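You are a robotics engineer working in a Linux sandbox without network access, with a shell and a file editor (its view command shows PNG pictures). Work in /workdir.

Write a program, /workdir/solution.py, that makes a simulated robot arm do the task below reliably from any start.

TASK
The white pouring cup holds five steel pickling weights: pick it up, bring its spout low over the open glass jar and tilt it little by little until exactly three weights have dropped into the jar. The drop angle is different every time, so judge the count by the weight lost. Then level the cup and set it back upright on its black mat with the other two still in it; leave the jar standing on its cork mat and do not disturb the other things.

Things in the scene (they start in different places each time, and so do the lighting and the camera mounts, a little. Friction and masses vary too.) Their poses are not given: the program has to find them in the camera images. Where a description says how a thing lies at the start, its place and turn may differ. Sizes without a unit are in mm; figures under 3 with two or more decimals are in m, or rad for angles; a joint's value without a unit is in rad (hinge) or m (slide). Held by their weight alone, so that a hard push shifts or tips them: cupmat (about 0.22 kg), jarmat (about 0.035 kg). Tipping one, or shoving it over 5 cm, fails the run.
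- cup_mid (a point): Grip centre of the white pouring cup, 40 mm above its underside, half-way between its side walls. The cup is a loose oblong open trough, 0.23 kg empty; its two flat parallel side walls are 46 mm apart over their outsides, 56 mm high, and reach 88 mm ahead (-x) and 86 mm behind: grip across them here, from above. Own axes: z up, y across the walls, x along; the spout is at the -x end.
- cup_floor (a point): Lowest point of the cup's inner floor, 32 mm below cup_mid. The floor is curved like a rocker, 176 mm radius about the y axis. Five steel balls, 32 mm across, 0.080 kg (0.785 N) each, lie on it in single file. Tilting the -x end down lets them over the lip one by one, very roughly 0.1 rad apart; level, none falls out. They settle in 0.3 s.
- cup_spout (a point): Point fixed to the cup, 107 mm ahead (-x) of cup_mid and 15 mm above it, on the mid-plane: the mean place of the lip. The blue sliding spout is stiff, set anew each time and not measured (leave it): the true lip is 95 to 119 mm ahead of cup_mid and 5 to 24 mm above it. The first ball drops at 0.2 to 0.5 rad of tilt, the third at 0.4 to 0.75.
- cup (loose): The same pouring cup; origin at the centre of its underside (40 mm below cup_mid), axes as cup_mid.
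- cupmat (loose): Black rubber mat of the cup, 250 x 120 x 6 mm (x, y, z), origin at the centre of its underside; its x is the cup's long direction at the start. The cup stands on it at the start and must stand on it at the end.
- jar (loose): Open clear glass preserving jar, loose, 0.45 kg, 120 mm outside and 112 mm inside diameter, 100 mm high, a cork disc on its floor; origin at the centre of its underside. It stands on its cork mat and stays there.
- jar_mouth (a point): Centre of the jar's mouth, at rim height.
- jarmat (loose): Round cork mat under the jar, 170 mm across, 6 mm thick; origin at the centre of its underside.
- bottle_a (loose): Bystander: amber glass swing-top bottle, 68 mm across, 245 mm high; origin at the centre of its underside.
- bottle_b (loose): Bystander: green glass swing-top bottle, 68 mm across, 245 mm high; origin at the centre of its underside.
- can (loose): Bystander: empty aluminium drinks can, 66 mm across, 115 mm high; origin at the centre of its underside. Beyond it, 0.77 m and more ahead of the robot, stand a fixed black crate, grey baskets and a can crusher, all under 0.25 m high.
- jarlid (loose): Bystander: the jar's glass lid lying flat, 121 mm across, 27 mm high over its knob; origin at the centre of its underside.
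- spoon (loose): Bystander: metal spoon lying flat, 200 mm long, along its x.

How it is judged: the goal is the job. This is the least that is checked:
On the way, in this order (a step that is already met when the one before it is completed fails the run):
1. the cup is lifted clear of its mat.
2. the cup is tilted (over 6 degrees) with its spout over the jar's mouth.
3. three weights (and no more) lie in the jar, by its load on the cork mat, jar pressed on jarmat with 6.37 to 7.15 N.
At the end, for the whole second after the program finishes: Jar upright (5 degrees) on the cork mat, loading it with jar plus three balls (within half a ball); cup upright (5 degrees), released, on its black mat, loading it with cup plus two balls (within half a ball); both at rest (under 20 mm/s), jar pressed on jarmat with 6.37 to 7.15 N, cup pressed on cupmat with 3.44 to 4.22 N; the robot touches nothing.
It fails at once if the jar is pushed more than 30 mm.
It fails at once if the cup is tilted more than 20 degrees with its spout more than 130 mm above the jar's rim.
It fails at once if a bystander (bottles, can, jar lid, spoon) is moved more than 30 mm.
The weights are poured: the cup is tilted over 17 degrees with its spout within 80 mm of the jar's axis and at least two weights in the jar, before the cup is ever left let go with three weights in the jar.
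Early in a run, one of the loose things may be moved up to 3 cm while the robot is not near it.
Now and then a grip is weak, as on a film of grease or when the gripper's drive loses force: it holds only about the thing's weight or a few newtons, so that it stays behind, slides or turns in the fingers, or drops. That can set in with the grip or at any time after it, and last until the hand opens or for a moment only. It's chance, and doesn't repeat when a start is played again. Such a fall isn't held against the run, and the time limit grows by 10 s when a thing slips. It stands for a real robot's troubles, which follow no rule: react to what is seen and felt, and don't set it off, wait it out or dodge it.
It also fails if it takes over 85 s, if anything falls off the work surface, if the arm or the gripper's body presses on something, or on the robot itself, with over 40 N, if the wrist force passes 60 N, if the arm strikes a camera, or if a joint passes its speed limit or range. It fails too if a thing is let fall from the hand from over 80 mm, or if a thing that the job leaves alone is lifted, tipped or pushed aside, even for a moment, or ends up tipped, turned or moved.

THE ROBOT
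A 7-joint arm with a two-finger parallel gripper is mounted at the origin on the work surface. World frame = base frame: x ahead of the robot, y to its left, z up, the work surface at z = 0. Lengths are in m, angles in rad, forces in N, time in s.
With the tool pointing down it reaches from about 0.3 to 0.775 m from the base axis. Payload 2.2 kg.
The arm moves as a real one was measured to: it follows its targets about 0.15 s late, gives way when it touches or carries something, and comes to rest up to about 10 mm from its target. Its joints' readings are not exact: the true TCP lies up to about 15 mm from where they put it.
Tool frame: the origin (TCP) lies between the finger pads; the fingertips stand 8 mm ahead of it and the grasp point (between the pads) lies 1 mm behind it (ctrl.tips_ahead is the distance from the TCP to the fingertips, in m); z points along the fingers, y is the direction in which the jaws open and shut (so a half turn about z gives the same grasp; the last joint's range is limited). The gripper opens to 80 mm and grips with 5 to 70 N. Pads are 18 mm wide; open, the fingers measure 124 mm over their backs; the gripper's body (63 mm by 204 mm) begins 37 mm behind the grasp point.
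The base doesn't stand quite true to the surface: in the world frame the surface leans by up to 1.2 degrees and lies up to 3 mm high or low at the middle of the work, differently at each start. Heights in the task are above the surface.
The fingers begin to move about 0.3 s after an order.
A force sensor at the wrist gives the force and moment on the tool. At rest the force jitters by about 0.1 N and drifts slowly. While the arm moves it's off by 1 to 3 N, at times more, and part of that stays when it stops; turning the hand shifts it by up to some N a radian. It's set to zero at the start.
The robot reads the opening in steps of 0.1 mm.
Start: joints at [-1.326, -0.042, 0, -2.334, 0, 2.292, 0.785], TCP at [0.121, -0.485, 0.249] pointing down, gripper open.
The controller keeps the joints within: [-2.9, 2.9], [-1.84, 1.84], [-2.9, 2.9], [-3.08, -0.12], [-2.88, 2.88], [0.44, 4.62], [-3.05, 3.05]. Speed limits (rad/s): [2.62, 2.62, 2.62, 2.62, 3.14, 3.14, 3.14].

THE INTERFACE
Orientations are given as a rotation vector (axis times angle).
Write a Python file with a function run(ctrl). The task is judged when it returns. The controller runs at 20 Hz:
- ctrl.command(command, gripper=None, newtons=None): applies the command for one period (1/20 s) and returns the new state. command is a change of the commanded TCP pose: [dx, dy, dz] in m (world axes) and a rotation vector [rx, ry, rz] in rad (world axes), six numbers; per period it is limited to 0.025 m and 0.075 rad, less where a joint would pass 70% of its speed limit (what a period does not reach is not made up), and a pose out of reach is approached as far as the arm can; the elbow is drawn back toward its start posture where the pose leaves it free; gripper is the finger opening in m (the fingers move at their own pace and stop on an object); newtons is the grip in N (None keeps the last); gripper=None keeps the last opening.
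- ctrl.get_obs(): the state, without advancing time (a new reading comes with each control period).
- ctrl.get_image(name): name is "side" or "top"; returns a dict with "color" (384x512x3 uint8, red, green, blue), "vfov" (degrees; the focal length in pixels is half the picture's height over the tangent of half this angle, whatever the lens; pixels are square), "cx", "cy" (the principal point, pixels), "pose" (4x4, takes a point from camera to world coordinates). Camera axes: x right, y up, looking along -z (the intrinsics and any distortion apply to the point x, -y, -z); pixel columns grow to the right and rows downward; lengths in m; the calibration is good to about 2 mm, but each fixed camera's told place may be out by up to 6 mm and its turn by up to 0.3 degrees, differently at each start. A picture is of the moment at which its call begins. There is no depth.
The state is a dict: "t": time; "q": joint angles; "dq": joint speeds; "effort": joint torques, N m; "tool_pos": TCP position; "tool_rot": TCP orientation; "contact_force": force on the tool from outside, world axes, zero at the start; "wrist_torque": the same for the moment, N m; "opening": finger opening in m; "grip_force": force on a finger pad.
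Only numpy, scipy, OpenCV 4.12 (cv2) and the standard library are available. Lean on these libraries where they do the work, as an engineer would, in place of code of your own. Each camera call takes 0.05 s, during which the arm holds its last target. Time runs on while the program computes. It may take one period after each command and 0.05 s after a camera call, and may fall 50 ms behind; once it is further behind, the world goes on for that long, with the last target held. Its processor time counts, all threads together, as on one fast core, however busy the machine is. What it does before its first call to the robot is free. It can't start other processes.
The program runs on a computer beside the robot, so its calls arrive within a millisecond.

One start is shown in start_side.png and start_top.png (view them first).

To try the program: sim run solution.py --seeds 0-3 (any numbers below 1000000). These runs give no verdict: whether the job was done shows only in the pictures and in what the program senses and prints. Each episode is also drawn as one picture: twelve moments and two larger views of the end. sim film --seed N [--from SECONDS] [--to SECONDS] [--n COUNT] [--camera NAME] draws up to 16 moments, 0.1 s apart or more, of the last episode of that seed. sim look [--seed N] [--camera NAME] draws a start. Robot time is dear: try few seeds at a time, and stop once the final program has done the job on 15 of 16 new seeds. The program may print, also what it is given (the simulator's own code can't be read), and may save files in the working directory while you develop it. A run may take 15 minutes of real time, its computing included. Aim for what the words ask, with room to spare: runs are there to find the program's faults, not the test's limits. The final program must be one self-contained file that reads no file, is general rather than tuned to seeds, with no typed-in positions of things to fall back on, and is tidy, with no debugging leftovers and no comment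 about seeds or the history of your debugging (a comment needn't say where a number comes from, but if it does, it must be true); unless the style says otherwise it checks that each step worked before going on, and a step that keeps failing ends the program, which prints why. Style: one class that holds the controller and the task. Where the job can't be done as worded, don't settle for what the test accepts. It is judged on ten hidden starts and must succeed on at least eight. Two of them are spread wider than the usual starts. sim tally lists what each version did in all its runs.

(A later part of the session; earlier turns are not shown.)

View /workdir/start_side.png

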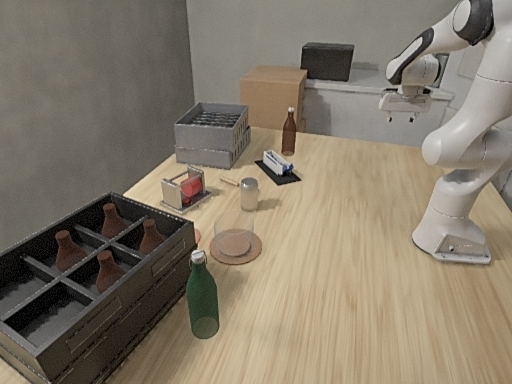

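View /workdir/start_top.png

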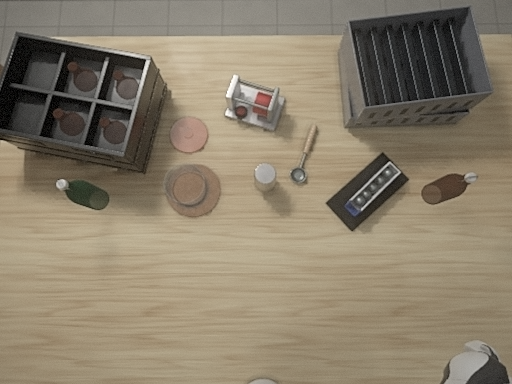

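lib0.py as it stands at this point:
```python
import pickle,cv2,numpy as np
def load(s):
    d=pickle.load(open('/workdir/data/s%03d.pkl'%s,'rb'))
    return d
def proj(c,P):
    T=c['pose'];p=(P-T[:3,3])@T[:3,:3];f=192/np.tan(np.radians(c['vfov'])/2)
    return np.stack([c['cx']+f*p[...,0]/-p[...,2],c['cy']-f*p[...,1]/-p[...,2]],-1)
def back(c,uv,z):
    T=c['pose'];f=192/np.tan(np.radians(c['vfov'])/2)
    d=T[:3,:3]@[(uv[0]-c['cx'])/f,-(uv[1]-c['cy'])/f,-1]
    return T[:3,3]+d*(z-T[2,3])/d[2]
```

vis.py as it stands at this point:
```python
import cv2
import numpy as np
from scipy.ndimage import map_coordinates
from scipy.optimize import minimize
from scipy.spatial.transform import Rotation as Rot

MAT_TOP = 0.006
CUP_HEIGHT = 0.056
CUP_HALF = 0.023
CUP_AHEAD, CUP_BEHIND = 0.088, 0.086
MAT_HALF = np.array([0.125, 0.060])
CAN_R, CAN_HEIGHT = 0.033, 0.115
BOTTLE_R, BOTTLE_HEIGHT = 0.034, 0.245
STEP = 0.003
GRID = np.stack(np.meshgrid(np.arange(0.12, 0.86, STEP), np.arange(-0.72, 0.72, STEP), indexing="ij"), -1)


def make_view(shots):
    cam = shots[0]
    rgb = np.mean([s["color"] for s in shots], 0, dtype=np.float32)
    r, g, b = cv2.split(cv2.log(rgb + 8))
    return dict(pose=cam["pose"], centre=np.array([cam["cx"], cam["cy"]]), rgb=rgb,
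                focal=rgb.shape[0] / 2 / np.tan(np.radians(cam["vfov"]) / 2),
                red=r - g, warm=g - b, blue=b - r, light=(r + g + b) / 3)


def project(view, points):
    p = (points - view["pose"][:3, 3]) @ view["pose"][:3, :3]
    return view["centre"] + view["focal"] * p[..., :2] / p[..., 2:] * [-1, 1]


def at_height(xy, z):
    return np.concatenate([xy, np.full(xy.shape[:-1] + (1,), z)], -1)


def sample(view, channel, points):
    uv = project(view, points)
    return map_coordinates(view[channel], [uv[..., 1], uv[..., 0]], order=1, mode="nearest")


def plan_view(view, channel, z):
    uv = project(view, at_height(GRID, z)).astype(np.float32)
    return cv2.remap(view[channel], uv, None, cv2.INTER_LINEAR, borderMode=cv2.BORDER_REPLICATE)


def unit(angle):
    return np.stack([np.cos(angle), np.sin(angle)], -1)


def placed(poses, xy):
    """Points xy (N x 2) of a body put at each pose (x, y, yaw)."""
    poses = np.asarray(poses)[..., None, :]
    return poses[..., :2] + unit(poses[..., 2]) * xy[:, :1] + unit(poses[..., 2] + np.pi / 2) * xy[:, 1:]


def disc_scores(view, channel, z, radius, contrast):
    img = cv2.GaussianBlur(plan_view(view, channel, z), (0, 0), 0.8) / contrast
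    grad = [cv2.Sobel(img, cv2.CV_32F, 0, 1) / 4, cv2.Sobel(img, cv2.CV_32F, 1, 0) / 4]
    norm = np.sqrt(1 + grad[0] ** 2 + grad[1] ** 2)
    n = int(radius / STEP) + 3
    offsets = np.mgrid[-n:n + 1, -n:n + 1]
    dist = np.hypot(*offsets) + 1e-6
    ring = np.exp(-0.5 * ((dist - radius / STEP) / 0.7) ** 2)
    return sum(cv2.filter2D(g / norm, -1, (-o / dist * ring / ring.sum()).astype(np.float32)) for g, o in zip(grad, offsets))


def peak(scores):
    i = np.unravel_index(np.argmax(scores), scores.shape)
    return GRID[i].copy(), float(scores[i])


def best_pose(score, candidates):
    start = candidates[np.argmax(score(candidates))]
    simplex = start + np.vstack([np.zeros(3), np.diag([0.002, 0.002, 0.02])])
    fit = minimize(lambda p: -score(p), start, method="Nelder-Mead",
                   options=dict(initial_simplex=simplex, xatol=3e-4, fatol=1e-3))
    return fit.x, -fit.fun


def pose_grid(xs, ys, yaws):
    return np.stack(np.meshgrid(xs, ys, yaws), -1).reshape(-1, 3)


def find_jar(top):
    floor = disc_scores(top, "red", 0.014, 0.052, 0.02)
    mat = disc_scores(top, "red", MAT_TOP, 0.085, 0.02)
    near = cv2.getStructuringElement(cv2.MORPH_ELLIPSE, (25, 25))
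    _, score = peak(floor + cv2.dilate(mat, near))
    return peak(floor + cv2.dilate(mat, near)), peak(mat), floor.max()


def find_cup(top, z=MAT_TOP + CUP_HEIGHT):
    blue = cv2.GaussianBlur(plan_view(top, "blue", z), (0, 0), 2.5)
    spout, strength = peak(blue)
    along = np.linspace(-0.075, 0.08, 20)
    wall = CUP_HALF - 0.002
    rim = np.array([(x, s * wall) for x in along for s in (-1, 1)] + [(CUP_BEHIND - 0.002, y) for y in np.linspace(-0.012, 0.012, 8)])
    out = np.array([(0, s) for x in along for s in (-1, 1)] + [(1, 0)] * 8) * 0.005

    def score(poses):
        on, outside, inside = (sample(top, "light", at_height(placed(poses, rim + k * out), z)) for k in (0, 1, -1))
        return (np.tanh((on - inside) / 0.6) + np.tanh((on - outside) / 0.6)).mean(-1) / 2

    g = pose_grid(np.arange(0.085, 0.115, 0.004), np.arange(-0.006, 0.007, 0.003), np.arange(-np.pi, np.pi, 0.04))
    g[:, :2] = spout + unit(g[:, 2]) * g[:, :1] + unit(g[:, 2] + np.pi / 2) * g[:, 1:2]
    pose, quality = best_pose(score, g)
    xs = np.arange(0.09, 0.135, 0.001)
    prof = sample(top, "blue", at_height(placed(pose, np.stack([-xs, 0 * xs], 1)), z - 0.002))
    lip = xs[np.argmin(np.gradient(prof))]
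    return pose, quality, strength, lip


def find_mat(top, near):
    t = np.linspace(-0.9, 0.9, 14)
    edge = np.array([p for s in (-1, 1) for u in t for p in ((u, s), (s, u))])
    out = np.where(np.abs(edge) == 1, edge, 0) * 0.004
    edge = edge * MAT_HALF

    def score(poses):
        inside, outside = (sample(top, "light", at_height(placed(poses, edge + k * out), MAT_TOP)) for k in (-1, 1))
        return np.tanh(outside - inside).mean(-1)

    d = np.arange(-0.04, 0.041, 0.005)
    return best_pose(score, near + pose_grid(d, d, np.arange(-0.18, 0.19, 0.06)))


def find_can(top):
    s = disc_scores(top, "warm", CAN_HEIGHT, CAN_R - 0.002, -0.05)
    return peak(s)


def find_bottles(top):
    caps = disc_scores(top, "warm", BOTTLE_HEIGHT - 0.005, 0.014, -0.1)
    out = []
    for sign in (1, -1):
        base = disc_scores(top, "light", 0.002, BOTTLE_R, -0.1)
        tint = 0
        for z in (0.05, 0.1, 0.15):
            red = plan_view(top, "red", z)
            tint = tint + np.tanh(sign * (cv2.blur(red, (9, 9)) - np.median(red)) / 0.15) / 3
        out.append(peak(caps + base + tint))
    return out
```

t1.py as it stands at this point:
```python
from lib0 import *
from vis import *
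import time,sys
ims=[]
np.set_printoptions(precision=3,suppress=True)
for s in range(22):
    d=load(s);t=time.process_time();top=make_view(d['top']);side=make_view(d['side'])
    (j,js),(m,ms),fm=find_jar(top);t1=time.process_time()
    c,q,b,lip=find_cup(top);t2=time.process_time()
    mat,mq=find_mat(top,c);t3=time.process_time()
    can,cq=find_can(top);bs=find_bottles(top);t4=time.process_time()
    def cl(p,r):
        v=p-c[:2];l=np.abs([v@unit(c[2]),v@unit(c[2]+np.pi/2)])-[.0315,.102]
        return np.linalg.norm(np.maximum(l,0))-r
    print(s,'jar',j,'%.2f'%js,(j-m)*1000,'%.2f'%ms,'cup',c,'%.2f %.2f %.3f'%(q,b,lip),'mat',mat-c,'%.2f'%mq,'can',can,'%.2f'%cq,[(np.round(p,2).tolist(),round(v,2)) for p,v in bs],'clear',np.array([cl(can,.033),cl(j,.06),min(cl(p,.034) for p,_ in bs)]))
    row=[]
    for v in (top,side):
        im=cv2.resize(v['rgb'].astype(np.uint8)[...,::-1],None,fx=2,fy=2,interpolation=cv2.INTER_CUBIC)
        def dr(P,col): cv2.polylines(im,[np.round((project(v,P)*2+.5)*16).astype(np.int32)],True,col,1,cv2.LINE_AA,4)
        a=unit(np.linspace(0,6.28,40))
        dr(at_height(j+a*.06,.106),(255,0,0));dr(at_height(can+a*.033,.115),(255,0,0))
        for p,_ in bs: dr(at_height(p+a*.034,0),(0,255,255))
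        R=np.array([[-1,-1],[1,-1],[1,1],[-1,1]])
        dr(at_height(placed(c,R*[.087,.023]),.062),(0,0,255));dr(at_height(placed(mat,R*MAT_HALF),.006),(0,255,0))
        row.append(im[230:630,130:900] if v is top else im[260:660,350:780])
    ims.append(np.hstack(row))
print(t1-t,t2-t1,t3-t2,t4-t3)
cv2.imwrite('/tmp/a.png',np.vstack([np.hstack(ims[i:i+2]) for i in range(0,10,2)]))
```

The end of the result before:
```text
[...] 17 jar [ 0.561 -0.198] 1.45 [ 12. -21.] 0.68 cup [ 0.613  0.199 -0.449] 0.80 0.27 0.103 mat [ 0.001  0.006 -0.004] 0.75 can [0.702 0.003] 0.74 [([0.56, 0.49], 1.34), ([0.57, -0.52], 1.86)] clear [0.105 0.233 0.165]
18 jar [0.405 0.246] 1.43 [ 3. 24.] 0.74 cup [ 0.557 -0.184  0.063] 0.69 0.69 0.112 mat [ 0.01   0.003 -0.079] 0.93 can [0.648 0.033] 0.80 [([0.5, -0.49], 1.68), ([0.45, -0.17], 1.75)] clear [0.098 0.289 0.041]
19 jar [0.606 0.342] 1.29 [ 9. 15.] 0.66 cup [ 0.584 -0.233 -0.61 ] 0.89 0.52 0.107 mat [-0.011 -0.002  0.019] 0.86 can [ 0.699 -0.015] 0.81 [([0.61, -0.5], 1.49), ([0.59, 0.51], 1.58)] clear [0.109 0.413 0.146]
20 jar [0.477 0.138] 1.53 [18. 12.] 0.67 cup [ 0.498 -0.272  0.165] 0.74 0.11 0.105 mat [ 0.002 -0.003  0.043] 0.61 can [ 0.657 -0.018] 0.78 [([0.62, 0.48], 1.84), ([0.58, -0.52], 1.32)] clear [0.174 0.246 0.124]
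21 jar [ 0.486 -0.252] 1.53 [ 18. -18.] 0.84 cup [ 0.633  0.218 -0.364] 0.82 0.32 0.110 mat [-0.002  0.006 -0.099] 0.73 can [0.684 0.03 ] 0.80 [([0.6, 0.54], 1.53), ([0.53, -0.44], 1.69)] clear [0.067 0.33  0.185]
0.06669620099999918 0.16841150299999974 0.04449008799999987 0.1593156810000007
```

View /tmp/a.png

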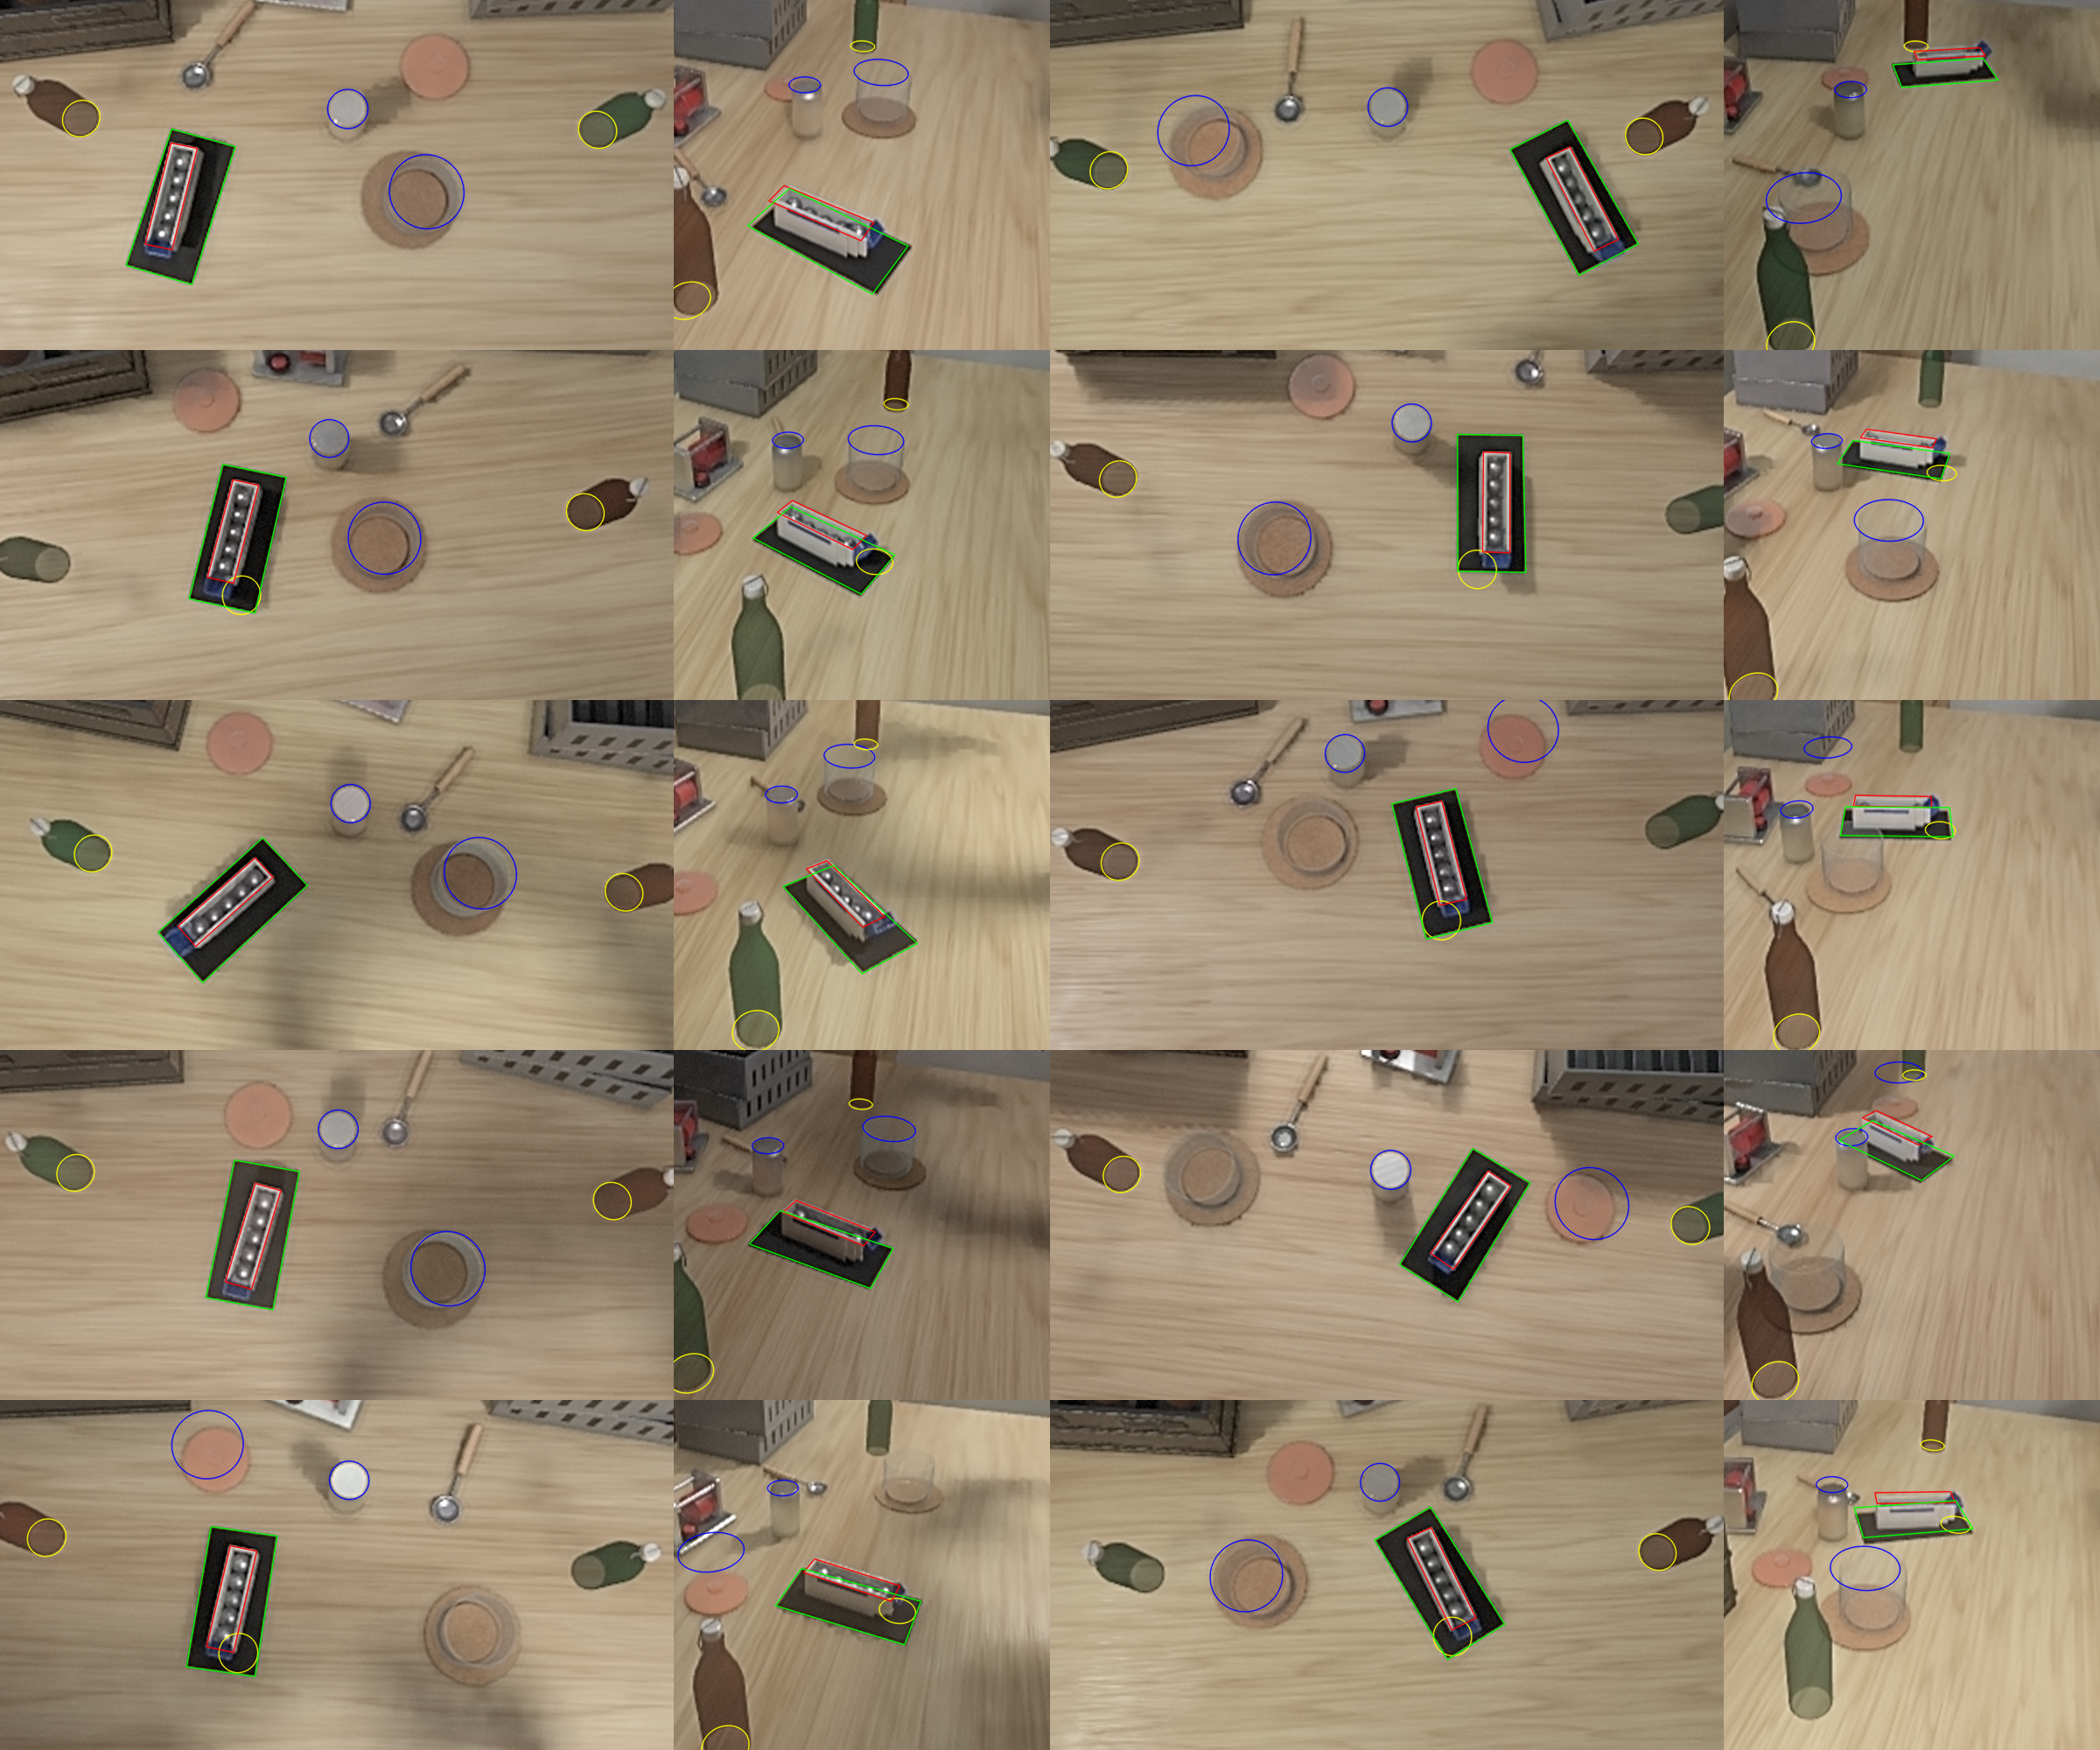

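```bash
cd /workdir; cat > t2.py <<'E'
from lib0 import *
from vis import *
np.set_printoptions(precision=1,suppress=True)
t = np.linspace(-0.9, 0.9, 14)
edge = np.array([p for s in (-1, 1) for u in t for p in ((u, s), (s, u))])
out = np.where(np.abs(edge) == 1, edge, 0) * 0.004
edge = edge * MAT_HALF
for s in range(22):
    d=load(s);top=make_view(d['top']);side=make_view(d['side'])
    c,q,b,lip=find_cup(top);mat,mq=find_mat(top,c)
    def sc(p,v,k=1):
        i,o=(sample(v,"light",at_height(placed(p,(edge*k+j*out*(1 if v is top else 1.5))),.006)) for j in(-1,1))
        return np.tanh(o-i).mean(-1)
    dd=np.arange(-.04,.041,.004)
    m2,q2=best_pose(lambda p:sc(p,side),mat+pose_grid(dd,dd,[0]))
    ks=np.arange(.94,1.06,.005);k=ks[np.argmax([sc(mat,top,k) for k in ks])]
    a,b=top['pose'][:3,3],side['pose'][:3,3]
    u=np.r_[mat[:2],.006]-a;v=np.r_[m2[:2],.006]-b
    l=np.linalg.lstsq(np.stack([u,-v],1),b-a,rcond=None)[0]
    print(s,mat[:2]*100,(m2-mat)*1000,'z',round((a+u*l[0])[2]*1000-6,1),'gap',(b+v*l[1]-a-u*l[0])*1000,round(k,3),round(q2,2))
E
python3 t2.py
cat > t3.py <<'E'
from lib0 import *
from vis import *
np.set_printoptions(precision=1,suppress=True)
J={0:(.513,-.138),1:(.627,.342),3:(.495,.213),4:(.57,-.216),6:(.48,-.177),7:(.61,.345),11:(.399,-.189),13:(.504,.12),14:(.594,.216),18:(.405,.246),19:(.606,.342),21:(.486,-.252)}
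a=unit(np.linspace(0,2*np.pi,60,endpoint=False))
ims=[]
for s,j in J.items():
    d=load(s);top=make_view(d['top'])
    u=project(top,np.r_[j,.03])
    f=top['red']+top['warm']*.5
    c=cv2.getRectSubPix(f,(70,70),tuple(u));l=cv2.getRectSubPix(top['light'],(70,70),tuple(u))
    ims.append(np.hstack([cv2.resize(np.clip(128+(x-np.median(x))*k,0,255).astype(np.uint8),None,fx=4,fy=4,interpolation=cv2.INTER_CUBIC) for x,k in((c,900),(l,300))]))
cv2.imwrite('/tmp/a.png',np.vstack([np.hstack(ims[i:i+3]) for i in range(0,12,3)]))
E
python3 t3.py
```

View /tmp/a.png

```text
0 [51.2 28.1] [-6.9  0.5 22.2] z -0.4 gap [-6.6 -0.8 -0.9] 1.0 0.63
1 [ 49.9 -30.9] [  6.6 -10.7  41. ] z 6.8 gap [5.5 0.5 0.4] 0.995 0.6
2 [55.6 19.1] [ 0.2  6.9 13.6] z -6.0 gap [1.2 0.2 0.2] 1.0 0.66
3 [ 58.  -15.6] [ -3.3   6.8 -22.5] z -4.4 gap [-2.2 -0.3 -0.3] 1.0 0.55
4 [48.1 20.1] [ 1.2  1.3 36.3] z -1.1 gap [1.3 0.1 0.1] 0.995 0.52
5 [56.8 -9. ] [ 0.2 11.8 10.8] z -8.9 gap [1.9 0.3 0.3] 0.99 0.67
6 [54.3 15.2] [ 4.2  7.  11.3] z -5.6 gap [5.1 0.8 0.6] 1.0 0.71
7 [ 57.4 -11.6] [ -5.    5.6 -88.4] z -3.8 gap [-4.  -0.5 -0.7] 0.995 0.38
8 [50.2 17.6] [-3.1  3.6 40. ] z -3.0 gap [-2.7 -0.3 -0.2] 0.995 0.54
9 [54.8 -7.7] [-7.  21.1  0.3] z -15.2 gap [-4.7 -0.5 -0.5] 0.995 0.6
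10 [49.4 15.5] [-1.6 10.3 22.9] z -8.5 gap [-0.5 -0.  -0. ] 1.0 0.45
11 [52.7 19.2] [12.4  9.1  7. ] z -7.9 gap [13.1  1.8  1.9] 0.99 0.51
12 [ 59.6 -28.2] [ 8.  -7.4  8.8] z 4.4 gap [6.5 1.  0.9] 0.995 0.72
13 [ 51.4 -15.9] [-9.9 -5.5  1.6] z 3.7 gap [-10.4  -1.2  -0.6] 1.0 0.67
14 [ 39.1 -27. ] [ 6.1 -0.9  0.9] z 1.0 gap [ 6.   0.5 -0.1] 1.0 0.73
15 [ 59.8 -23.5] [-4.1 14.4 -0.6] z -10.0 gap [-2.  -0.3 -0.3] 0.995 0.65
16 [ 62.2 -29. ] [ 9.7 -1.4 12.5] z 0.0 gap [9.1 1.3 1.5] 1.0 0.67
17 [61.4 20.4] [ 8.  -9.9  8.7] z 8.2 gap [5.5 1.2 1.1] 1.0 0.58
18 [ 56.7 -18.1] [ -1.8   8.7 -38. ] z -6.1 gap [-0.5 -0.1 -0.1] 0.995 0.66
19 [ 57.3 -23.5] [ -2.    8.1 -17.3] z -5.5 gap [-0.9 -0.1 -0.1] 0.99 0.6
20 [ 50.  -27.5] [ 6.6  1.9 -1.6] z -1.2 gap [6.7 0.9 0.4] 1.01 0.67
21 [63.1 22.5] [-13.9   3.8   5.6] z -3.0 gap [-12.3  -2.4  -2.4] 1.0 0.6
```

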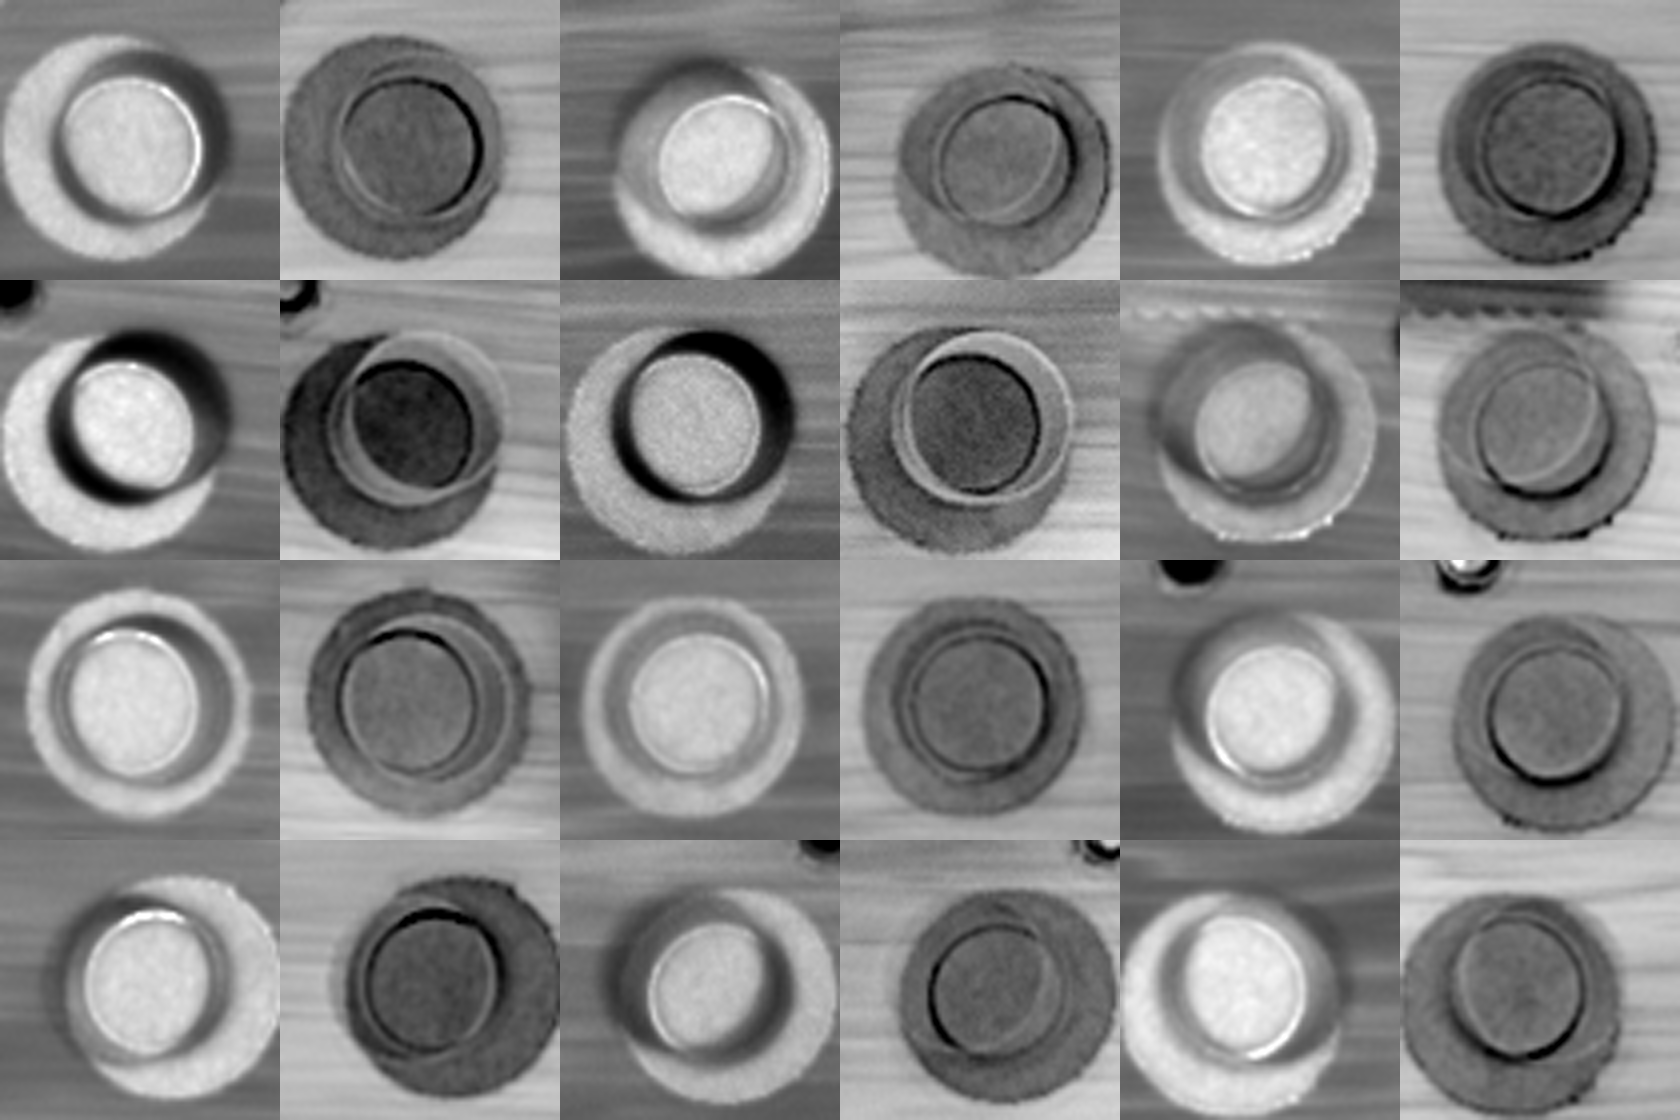

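```bash
cd /workdir; python3 - <<'E'
s=open('vis.py').read()
a=s.index('def find_jar');b=s.index('def find_cup')
s=s[:a]+'''DISC=[0.052,0.018]
def find_jar(top):
    circles = [(DISC[1], DISC[0], 1), (MAT_TOP + 0.1, 0.055, 1), (MAT_TOP, 0.061, -1), (MAT_TOP + 0.1, 0.061, -1)]
    glass = sum(disc_scores(top, "cork", z, r, sign * 0.03) for z, r, sign in circles)
    mat = disc_scores(top, "cork", MAT_TOP, 0.085, 0.03)
    near = cv2.getStructuringElement(cv2.MORPH_ELLIPSE, (29, 29))
    tot = glass + cv2.dilate(mat, near)
    p, v = peak(tot)
    second = np.where(np.linalg.norm(GRID - p, axis=-1) > .05, tot, 0).max()
    m = peak(np.where(np.linalg.norm(GRID - p, axis=-1) < .05, mat, 0))
    return (p, v), m, second


'''+s[b:]
s=s.replace('red=r - g,','red=r - g, cork=r - (g + b) / 2,')
a=s.index('def find_can')
s=s[:a]+'''def find_can(top, mat):
    s = disc_scores(top, "warm", CAN_HEIGHT, CAN_R - 0.002, -0.05)
    return peak(s * (outside_box(GRID, mat, MAT_HALF) > 0.01))


def outside_box(xy, pose, half):
    """Distance from points to a rectangle of the given half sizes put at pose (x, y, yaw)."""
    local = (xy - pose[:2]) @ np.stack([unit(pose[2]), unit(pose[2] + np.pi / 2)], 1)
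    return np.linalg.norm(np.maximum(np.abs(local) - half, 0), axis=-1)


def find_bottles(top, mat):
    shape = disc_scores(top, "warm", BOTTLE_HEIGHT - 0.005, 0.014, -0.1) + disc_scores(top, "light", 0.002, BOTTLE_R, -0.1)
    red = [cv2.blur(plan_view(top, "red", z), (9, 9)) for z in (0.05, 0.1, 0.15)]
    tint = np.mean([np.tanh((r - np.median(r)) / 0.15) for r in red], 0)
    free = outside_box(GRID, mat, MAT_HALF) > 0.02
    return [peak((shape + sign * tint) * free) for sign in (1, -1)]
'''
open('vis.py','w').write(s)
s=open('t1.py').read()
s=s.replace('find_can(top)','find_can(top,mat)').replace('find_bottles(top)','find_bottles(top,mat)').replace("'%.2f'%js,","'%.2f %.2f'%(js,fm),")
open('t1.py','w').write(s)
E
python3 t1.py; cat > t4.py <<'E'
from lib0 import *
import vis
T=[vis.make_view(load(s)['top']) for s in range(0,22,2)]
for r in (.048,.05,.052,.054):
  for z in (.012,.018,.024,.03):
    vis.DISC[:]=r,z
    print(r,z,round(np.mean([vis.find_jar(t)[0][1] for t in T]),3),end=' | ')
  print()
E
python3 t4.py
```

View /tmp/a.png

```text
0 jar [ 0.51  -0.132] 1.81 0.71 [  0. -15.] 0.48 cup [ 0.523  0.285 -0.228] 0.86 0.61 0.095 mat [-0.011 -0.004 -0.072] 0.87 can [ 0.651 -0.015] 0.79 [([0.68, 0.47], 1.55), ([0.63, -0.46], 1.86)] clear [0.195 0.251 0.1  ]
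1 jar [0.612 0.324] 1.60 0.94 [ 6. -3.] 0.72 cup [ 0.49  -0.309  0.393] 0.72 0.62 0.109 mat [ 0.01  -0.001  0.033] 0.88 can [0.651 0.015] 0.79 [([0.6, -0.45], 1.83), ([0.58, 0.53], 1.75)] clear [0.244 0.483 0.04 ]
2 jar [ 0.51 -0.06] 1.96 0.78 [-6.  0.] 0.74 cup [ 0.56   0.191 -0.335] 0.83 0.61 0.124 mat [-0.004 -0.     0.016] 0.93 can [0.69  0.009] 0.77 [([0.53, -0.44], 1.81), ([0.55, 0.53], 1.24)] clear [0.12  0.092 0.2  ]
3 jar [0.489 0.204] 1.67 0.75 [ 0. -6.] 0.70 cup [ 0.571 -0.158 -0.012] 0.70 0.61 0.117 mat [0.009 0.002 0.019] 0.85 can [ 0.693 -0.009] 0.79 [([0.61, 0.53], 1.47), ([0.56, -0.5], 1.57)] clear [0.068 0.205 0.21 ]
4 jar [ 0.567 -0.21 ] 1.81 0.81 [ 15. -15.] 0.58 cup [ 0.488  0.206 -0.737] 0.75 0.71 0.117 mat [-0.007 -0.006  0.013] 0.89 can [0.666 0.009] 0.84 [([0.58, -0.5], 1.78), ([0.56, 0.47], 1.85)] clear [0.2   0.283 0.133]
5 jar [0.603 0.129] 1.34 0.74 [ -6. -12.] 0.50 cup [ 0.576 -0.085  0.209] 0.72 0.61 0.130 mat [-0.008 -0.005  0.016] 0.89 can [0.738 0.075] 0.74 [([0.58, 0.49], 1.32), ([0.62, -0.49], 1.82)] clear [0.129 0.049 0.274]
6 jar [ 0.477 -0.171] 1.98 0.79 [ 15. -12.] 0.39 cup [ 0.534  0.145 -0.263] 0.75 0.27 0.112 mat [0.009 0.007 0.096] 0.70 can [0.708 0.003] 0.74 [([0.61, -0.49], 1.85), ([0.65, 0.48], 1.69)] clear [0.14  0.158 0.218]
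7 jar [0.603 0.342] 1.19 0.71 [ 0. -3.] 0.38 cup [ 0.572 -0.119 -0.506] 0.93 0.64 0.124 mat [0.002 0.004 0.05 ] 0.89 can [0.63  0.024] 0.77 [([0.6, 0.51], 1.39), ([0.62, -0.51], 1.81)] clear [0.019 0.297 0.262]
8 jar [ 0.456 -0.24 ] 1.43 0.77 [0. 9.] 0.36 cup [ 0.501  0.17  -0.179] 0.73 0.56 0.117 mat [0.001 0.005 0.064] 0.90 can [ 0.699 -0.021] 0.78 [([0.61, 0.51], 1.82), ([0.57, -0.47], 1.7)] clear [0.171 0.25  0.22 ]
9 jar [0.555 0.237] 1.50 0.93 [-9. -6.] 0.80 cup [ 0.548 -0.077  0.396] 0.76 0.52 0.117 mat [ 0.001 -0.     0.099] 0.90 can [0.708 0.021] 0.78 [([0.59, -0.48], 1.65), ([0.59, 0.45], 1.53)] clear [0.121 0.148 0.264]
10 jar [ 0.537 -0.228] 1.53 0.71 [-9.  0.] 0.57 cup [ 0.504  0.159 -0.19 ] 0.81 0.33 0.126 mat [-0.01  -0.005 -0.016] 0.75 can [0.693 0.   ] 0.77 [([0.51, -0.51], 1.76), ([0.61, 0.49], 1.41)] clear [0.152 0.222 0.206]
11 jar [ 0.399 -0.183] 2.00 0.90 [0. 9.] 0.82 cup [ 0.527  0.189 -0.194] 0.75 0.57 0.093 mat [-0.001  0.002 -0.031] 0.90 can [0.636 0.033] 0.79 [([0.62, -0.46], 1.75), ([0.57, 0.47], 1.84)] clear [0.077 0.229 0.143]
12 jar [0.54 0.15] 1.78 0.79 [6. 3.] 0.62 cup [ 0.603 -0.292 -0.106] 0.84 0.61 0.130 mat [-0.007  0.01   0.069] 0.90 can [ 0.645 -0.003] 0.78 [([0.61, 0.51], 1.75), ([0.62, -0.48], 1.54)] clear [0.157 0.28  0.049]
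13 jar [0.501 0.12 ] 1.90 0.78 [ 0. -9.] 0.69 cup [ 0.523 -0.165 -0.365] 0.74 0.39 0.118 mat [-0.009  0.006  0.084] 0.77 can [0.69  0.033] 0.73 [([0.62, 0.51], 1.3), ([0.64, -0.43], 1.8)] clear [0.12  0.121 0.17 ]
14 jar [0.585 0.207] 1.70 0.81 [6. 9.] 0.62 cup [ 0.391 -0.264  0.516] 0.85 0.84 0.123 mat [-0.    -0.006 -0.023] 0.81 can [ 0.63  -0.054] 0.79 [([0.57, 0.5], 1.72), ([0.62, -0.47], 1.59)] clear [0.247 0.366 0.169]
15 jar [0.447 0.171] 1.59 0.66 [6. 3.] 0.54 cup [ 0.596 -0.245  0.702] 0.80 0.39 0.110 mat [0.001 0.01  0.012] 0.70 can [0.696 0.036] 0.76 [([0.57, -0.5], 1.31), ([0.59, 0.54], 1.45)] clear [0.198 0.276 0.137]
16 jar [0.531 0.21 ] 1.62 0.96 [-9.  3.] 0.52 cup [ 0.63  -0.296 -0.024] 0.84 0.61 0.110 mat [-0.007  0.005  0.069] 0.91 can [0.714 0.03 ] 0.80 [([0.55, 0.52], 1.83), ([0.62, -0.47], 1.67)] clear [0.197 0.349 0.036]
17 jar [ 0.558 -0.195] 1.57 0.72 [  9. -18.] 0.55 cup [ 0.613  0.199 -0.449] 0.80 0.27 0.103 mat [ 0.001  0.006 -0.004] 0.75 can [0.702 0.003] 0.74 [([0.56, 0.49], 1.33), ([0.57, -0.52], 1.86)] clear [0.105 0.231 0.165]
18 jar [0.405 0.24 ] 1.69 0.88 [ 3. 18.] 0.68 cup [ 0.557 -0.184  0.063] 0.69 0.69 0.112 mat [ 0.01   0.003 -0.079] 0.93 can [0.648 0.033] 0.80 [([0.5, -0.49], 1.68), ([0.65, 0.45], 1.53)] clear [0.098 0.283 0.172]
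19 jar [0.603 0.339] 1.38 0.75 [ 6. 12.] 0.54 cup [ 0.584 -0.233 -0.61 ] 0.89 0.52 0.107 mat [-0.011 -0.002  0.019] 0.86 can [ 0.699 -0.015] 0.81 [([0.61, -0.5], 1.49), ([0.59, 0.51], 1.58)] clear [0.109 0.411 0.146]
20 jar [0.474 0.135] 2.38 0.76 [15.  9.] 0.55 cup [ 0.498 -0.272  0.165] 0.74 0.11 0.105 mat [ 0.002 -0.003  0.043] 0.61 can [ 0.657 -0.018] 0.78 [([0.62, 0.48], 1.84), ([0.58, -0.52], 1.32)] clear [0.174 0.244 0.124]
21 jar [ 0.48 -0.24] 1.53 0.93 [12. -6.] 0.74 cup [ 0.633  0.218 -0.364] 0.82 0.32 0.110 mat [-0.002  0.006 -0.099] 0.73 can [0.684 0.03 ] 0.80 [([0.6, 0.54], 1.53), ([0.53, -0.44], 1.69)] clear [0.067 0.321 0.185]
0.16486884800000112 0.1682167839999984 0.0394965530000011 0.11024657299999951
0.048 0.012 1.625 | 0.048 0.018 1.676 | 0.048 0.024 1.737 | 0.048 0.03 1.806 | 
0.05 0.012 1.672 | 0.05 0.018 1.743 | 0.05 0.024 1.813 | 0.05 0.03 1.878 | 
0.052 0.012 1.728 | 0.052 0.018 1.79 | 0.052 0.024 1.842 | 0.052 0.03 1.879 | 
0.054 0.012 1.689 | 0.054 0.018 1.727 | 0.054 0.024 1.761 | 0.054 0.03 1.785 |
```

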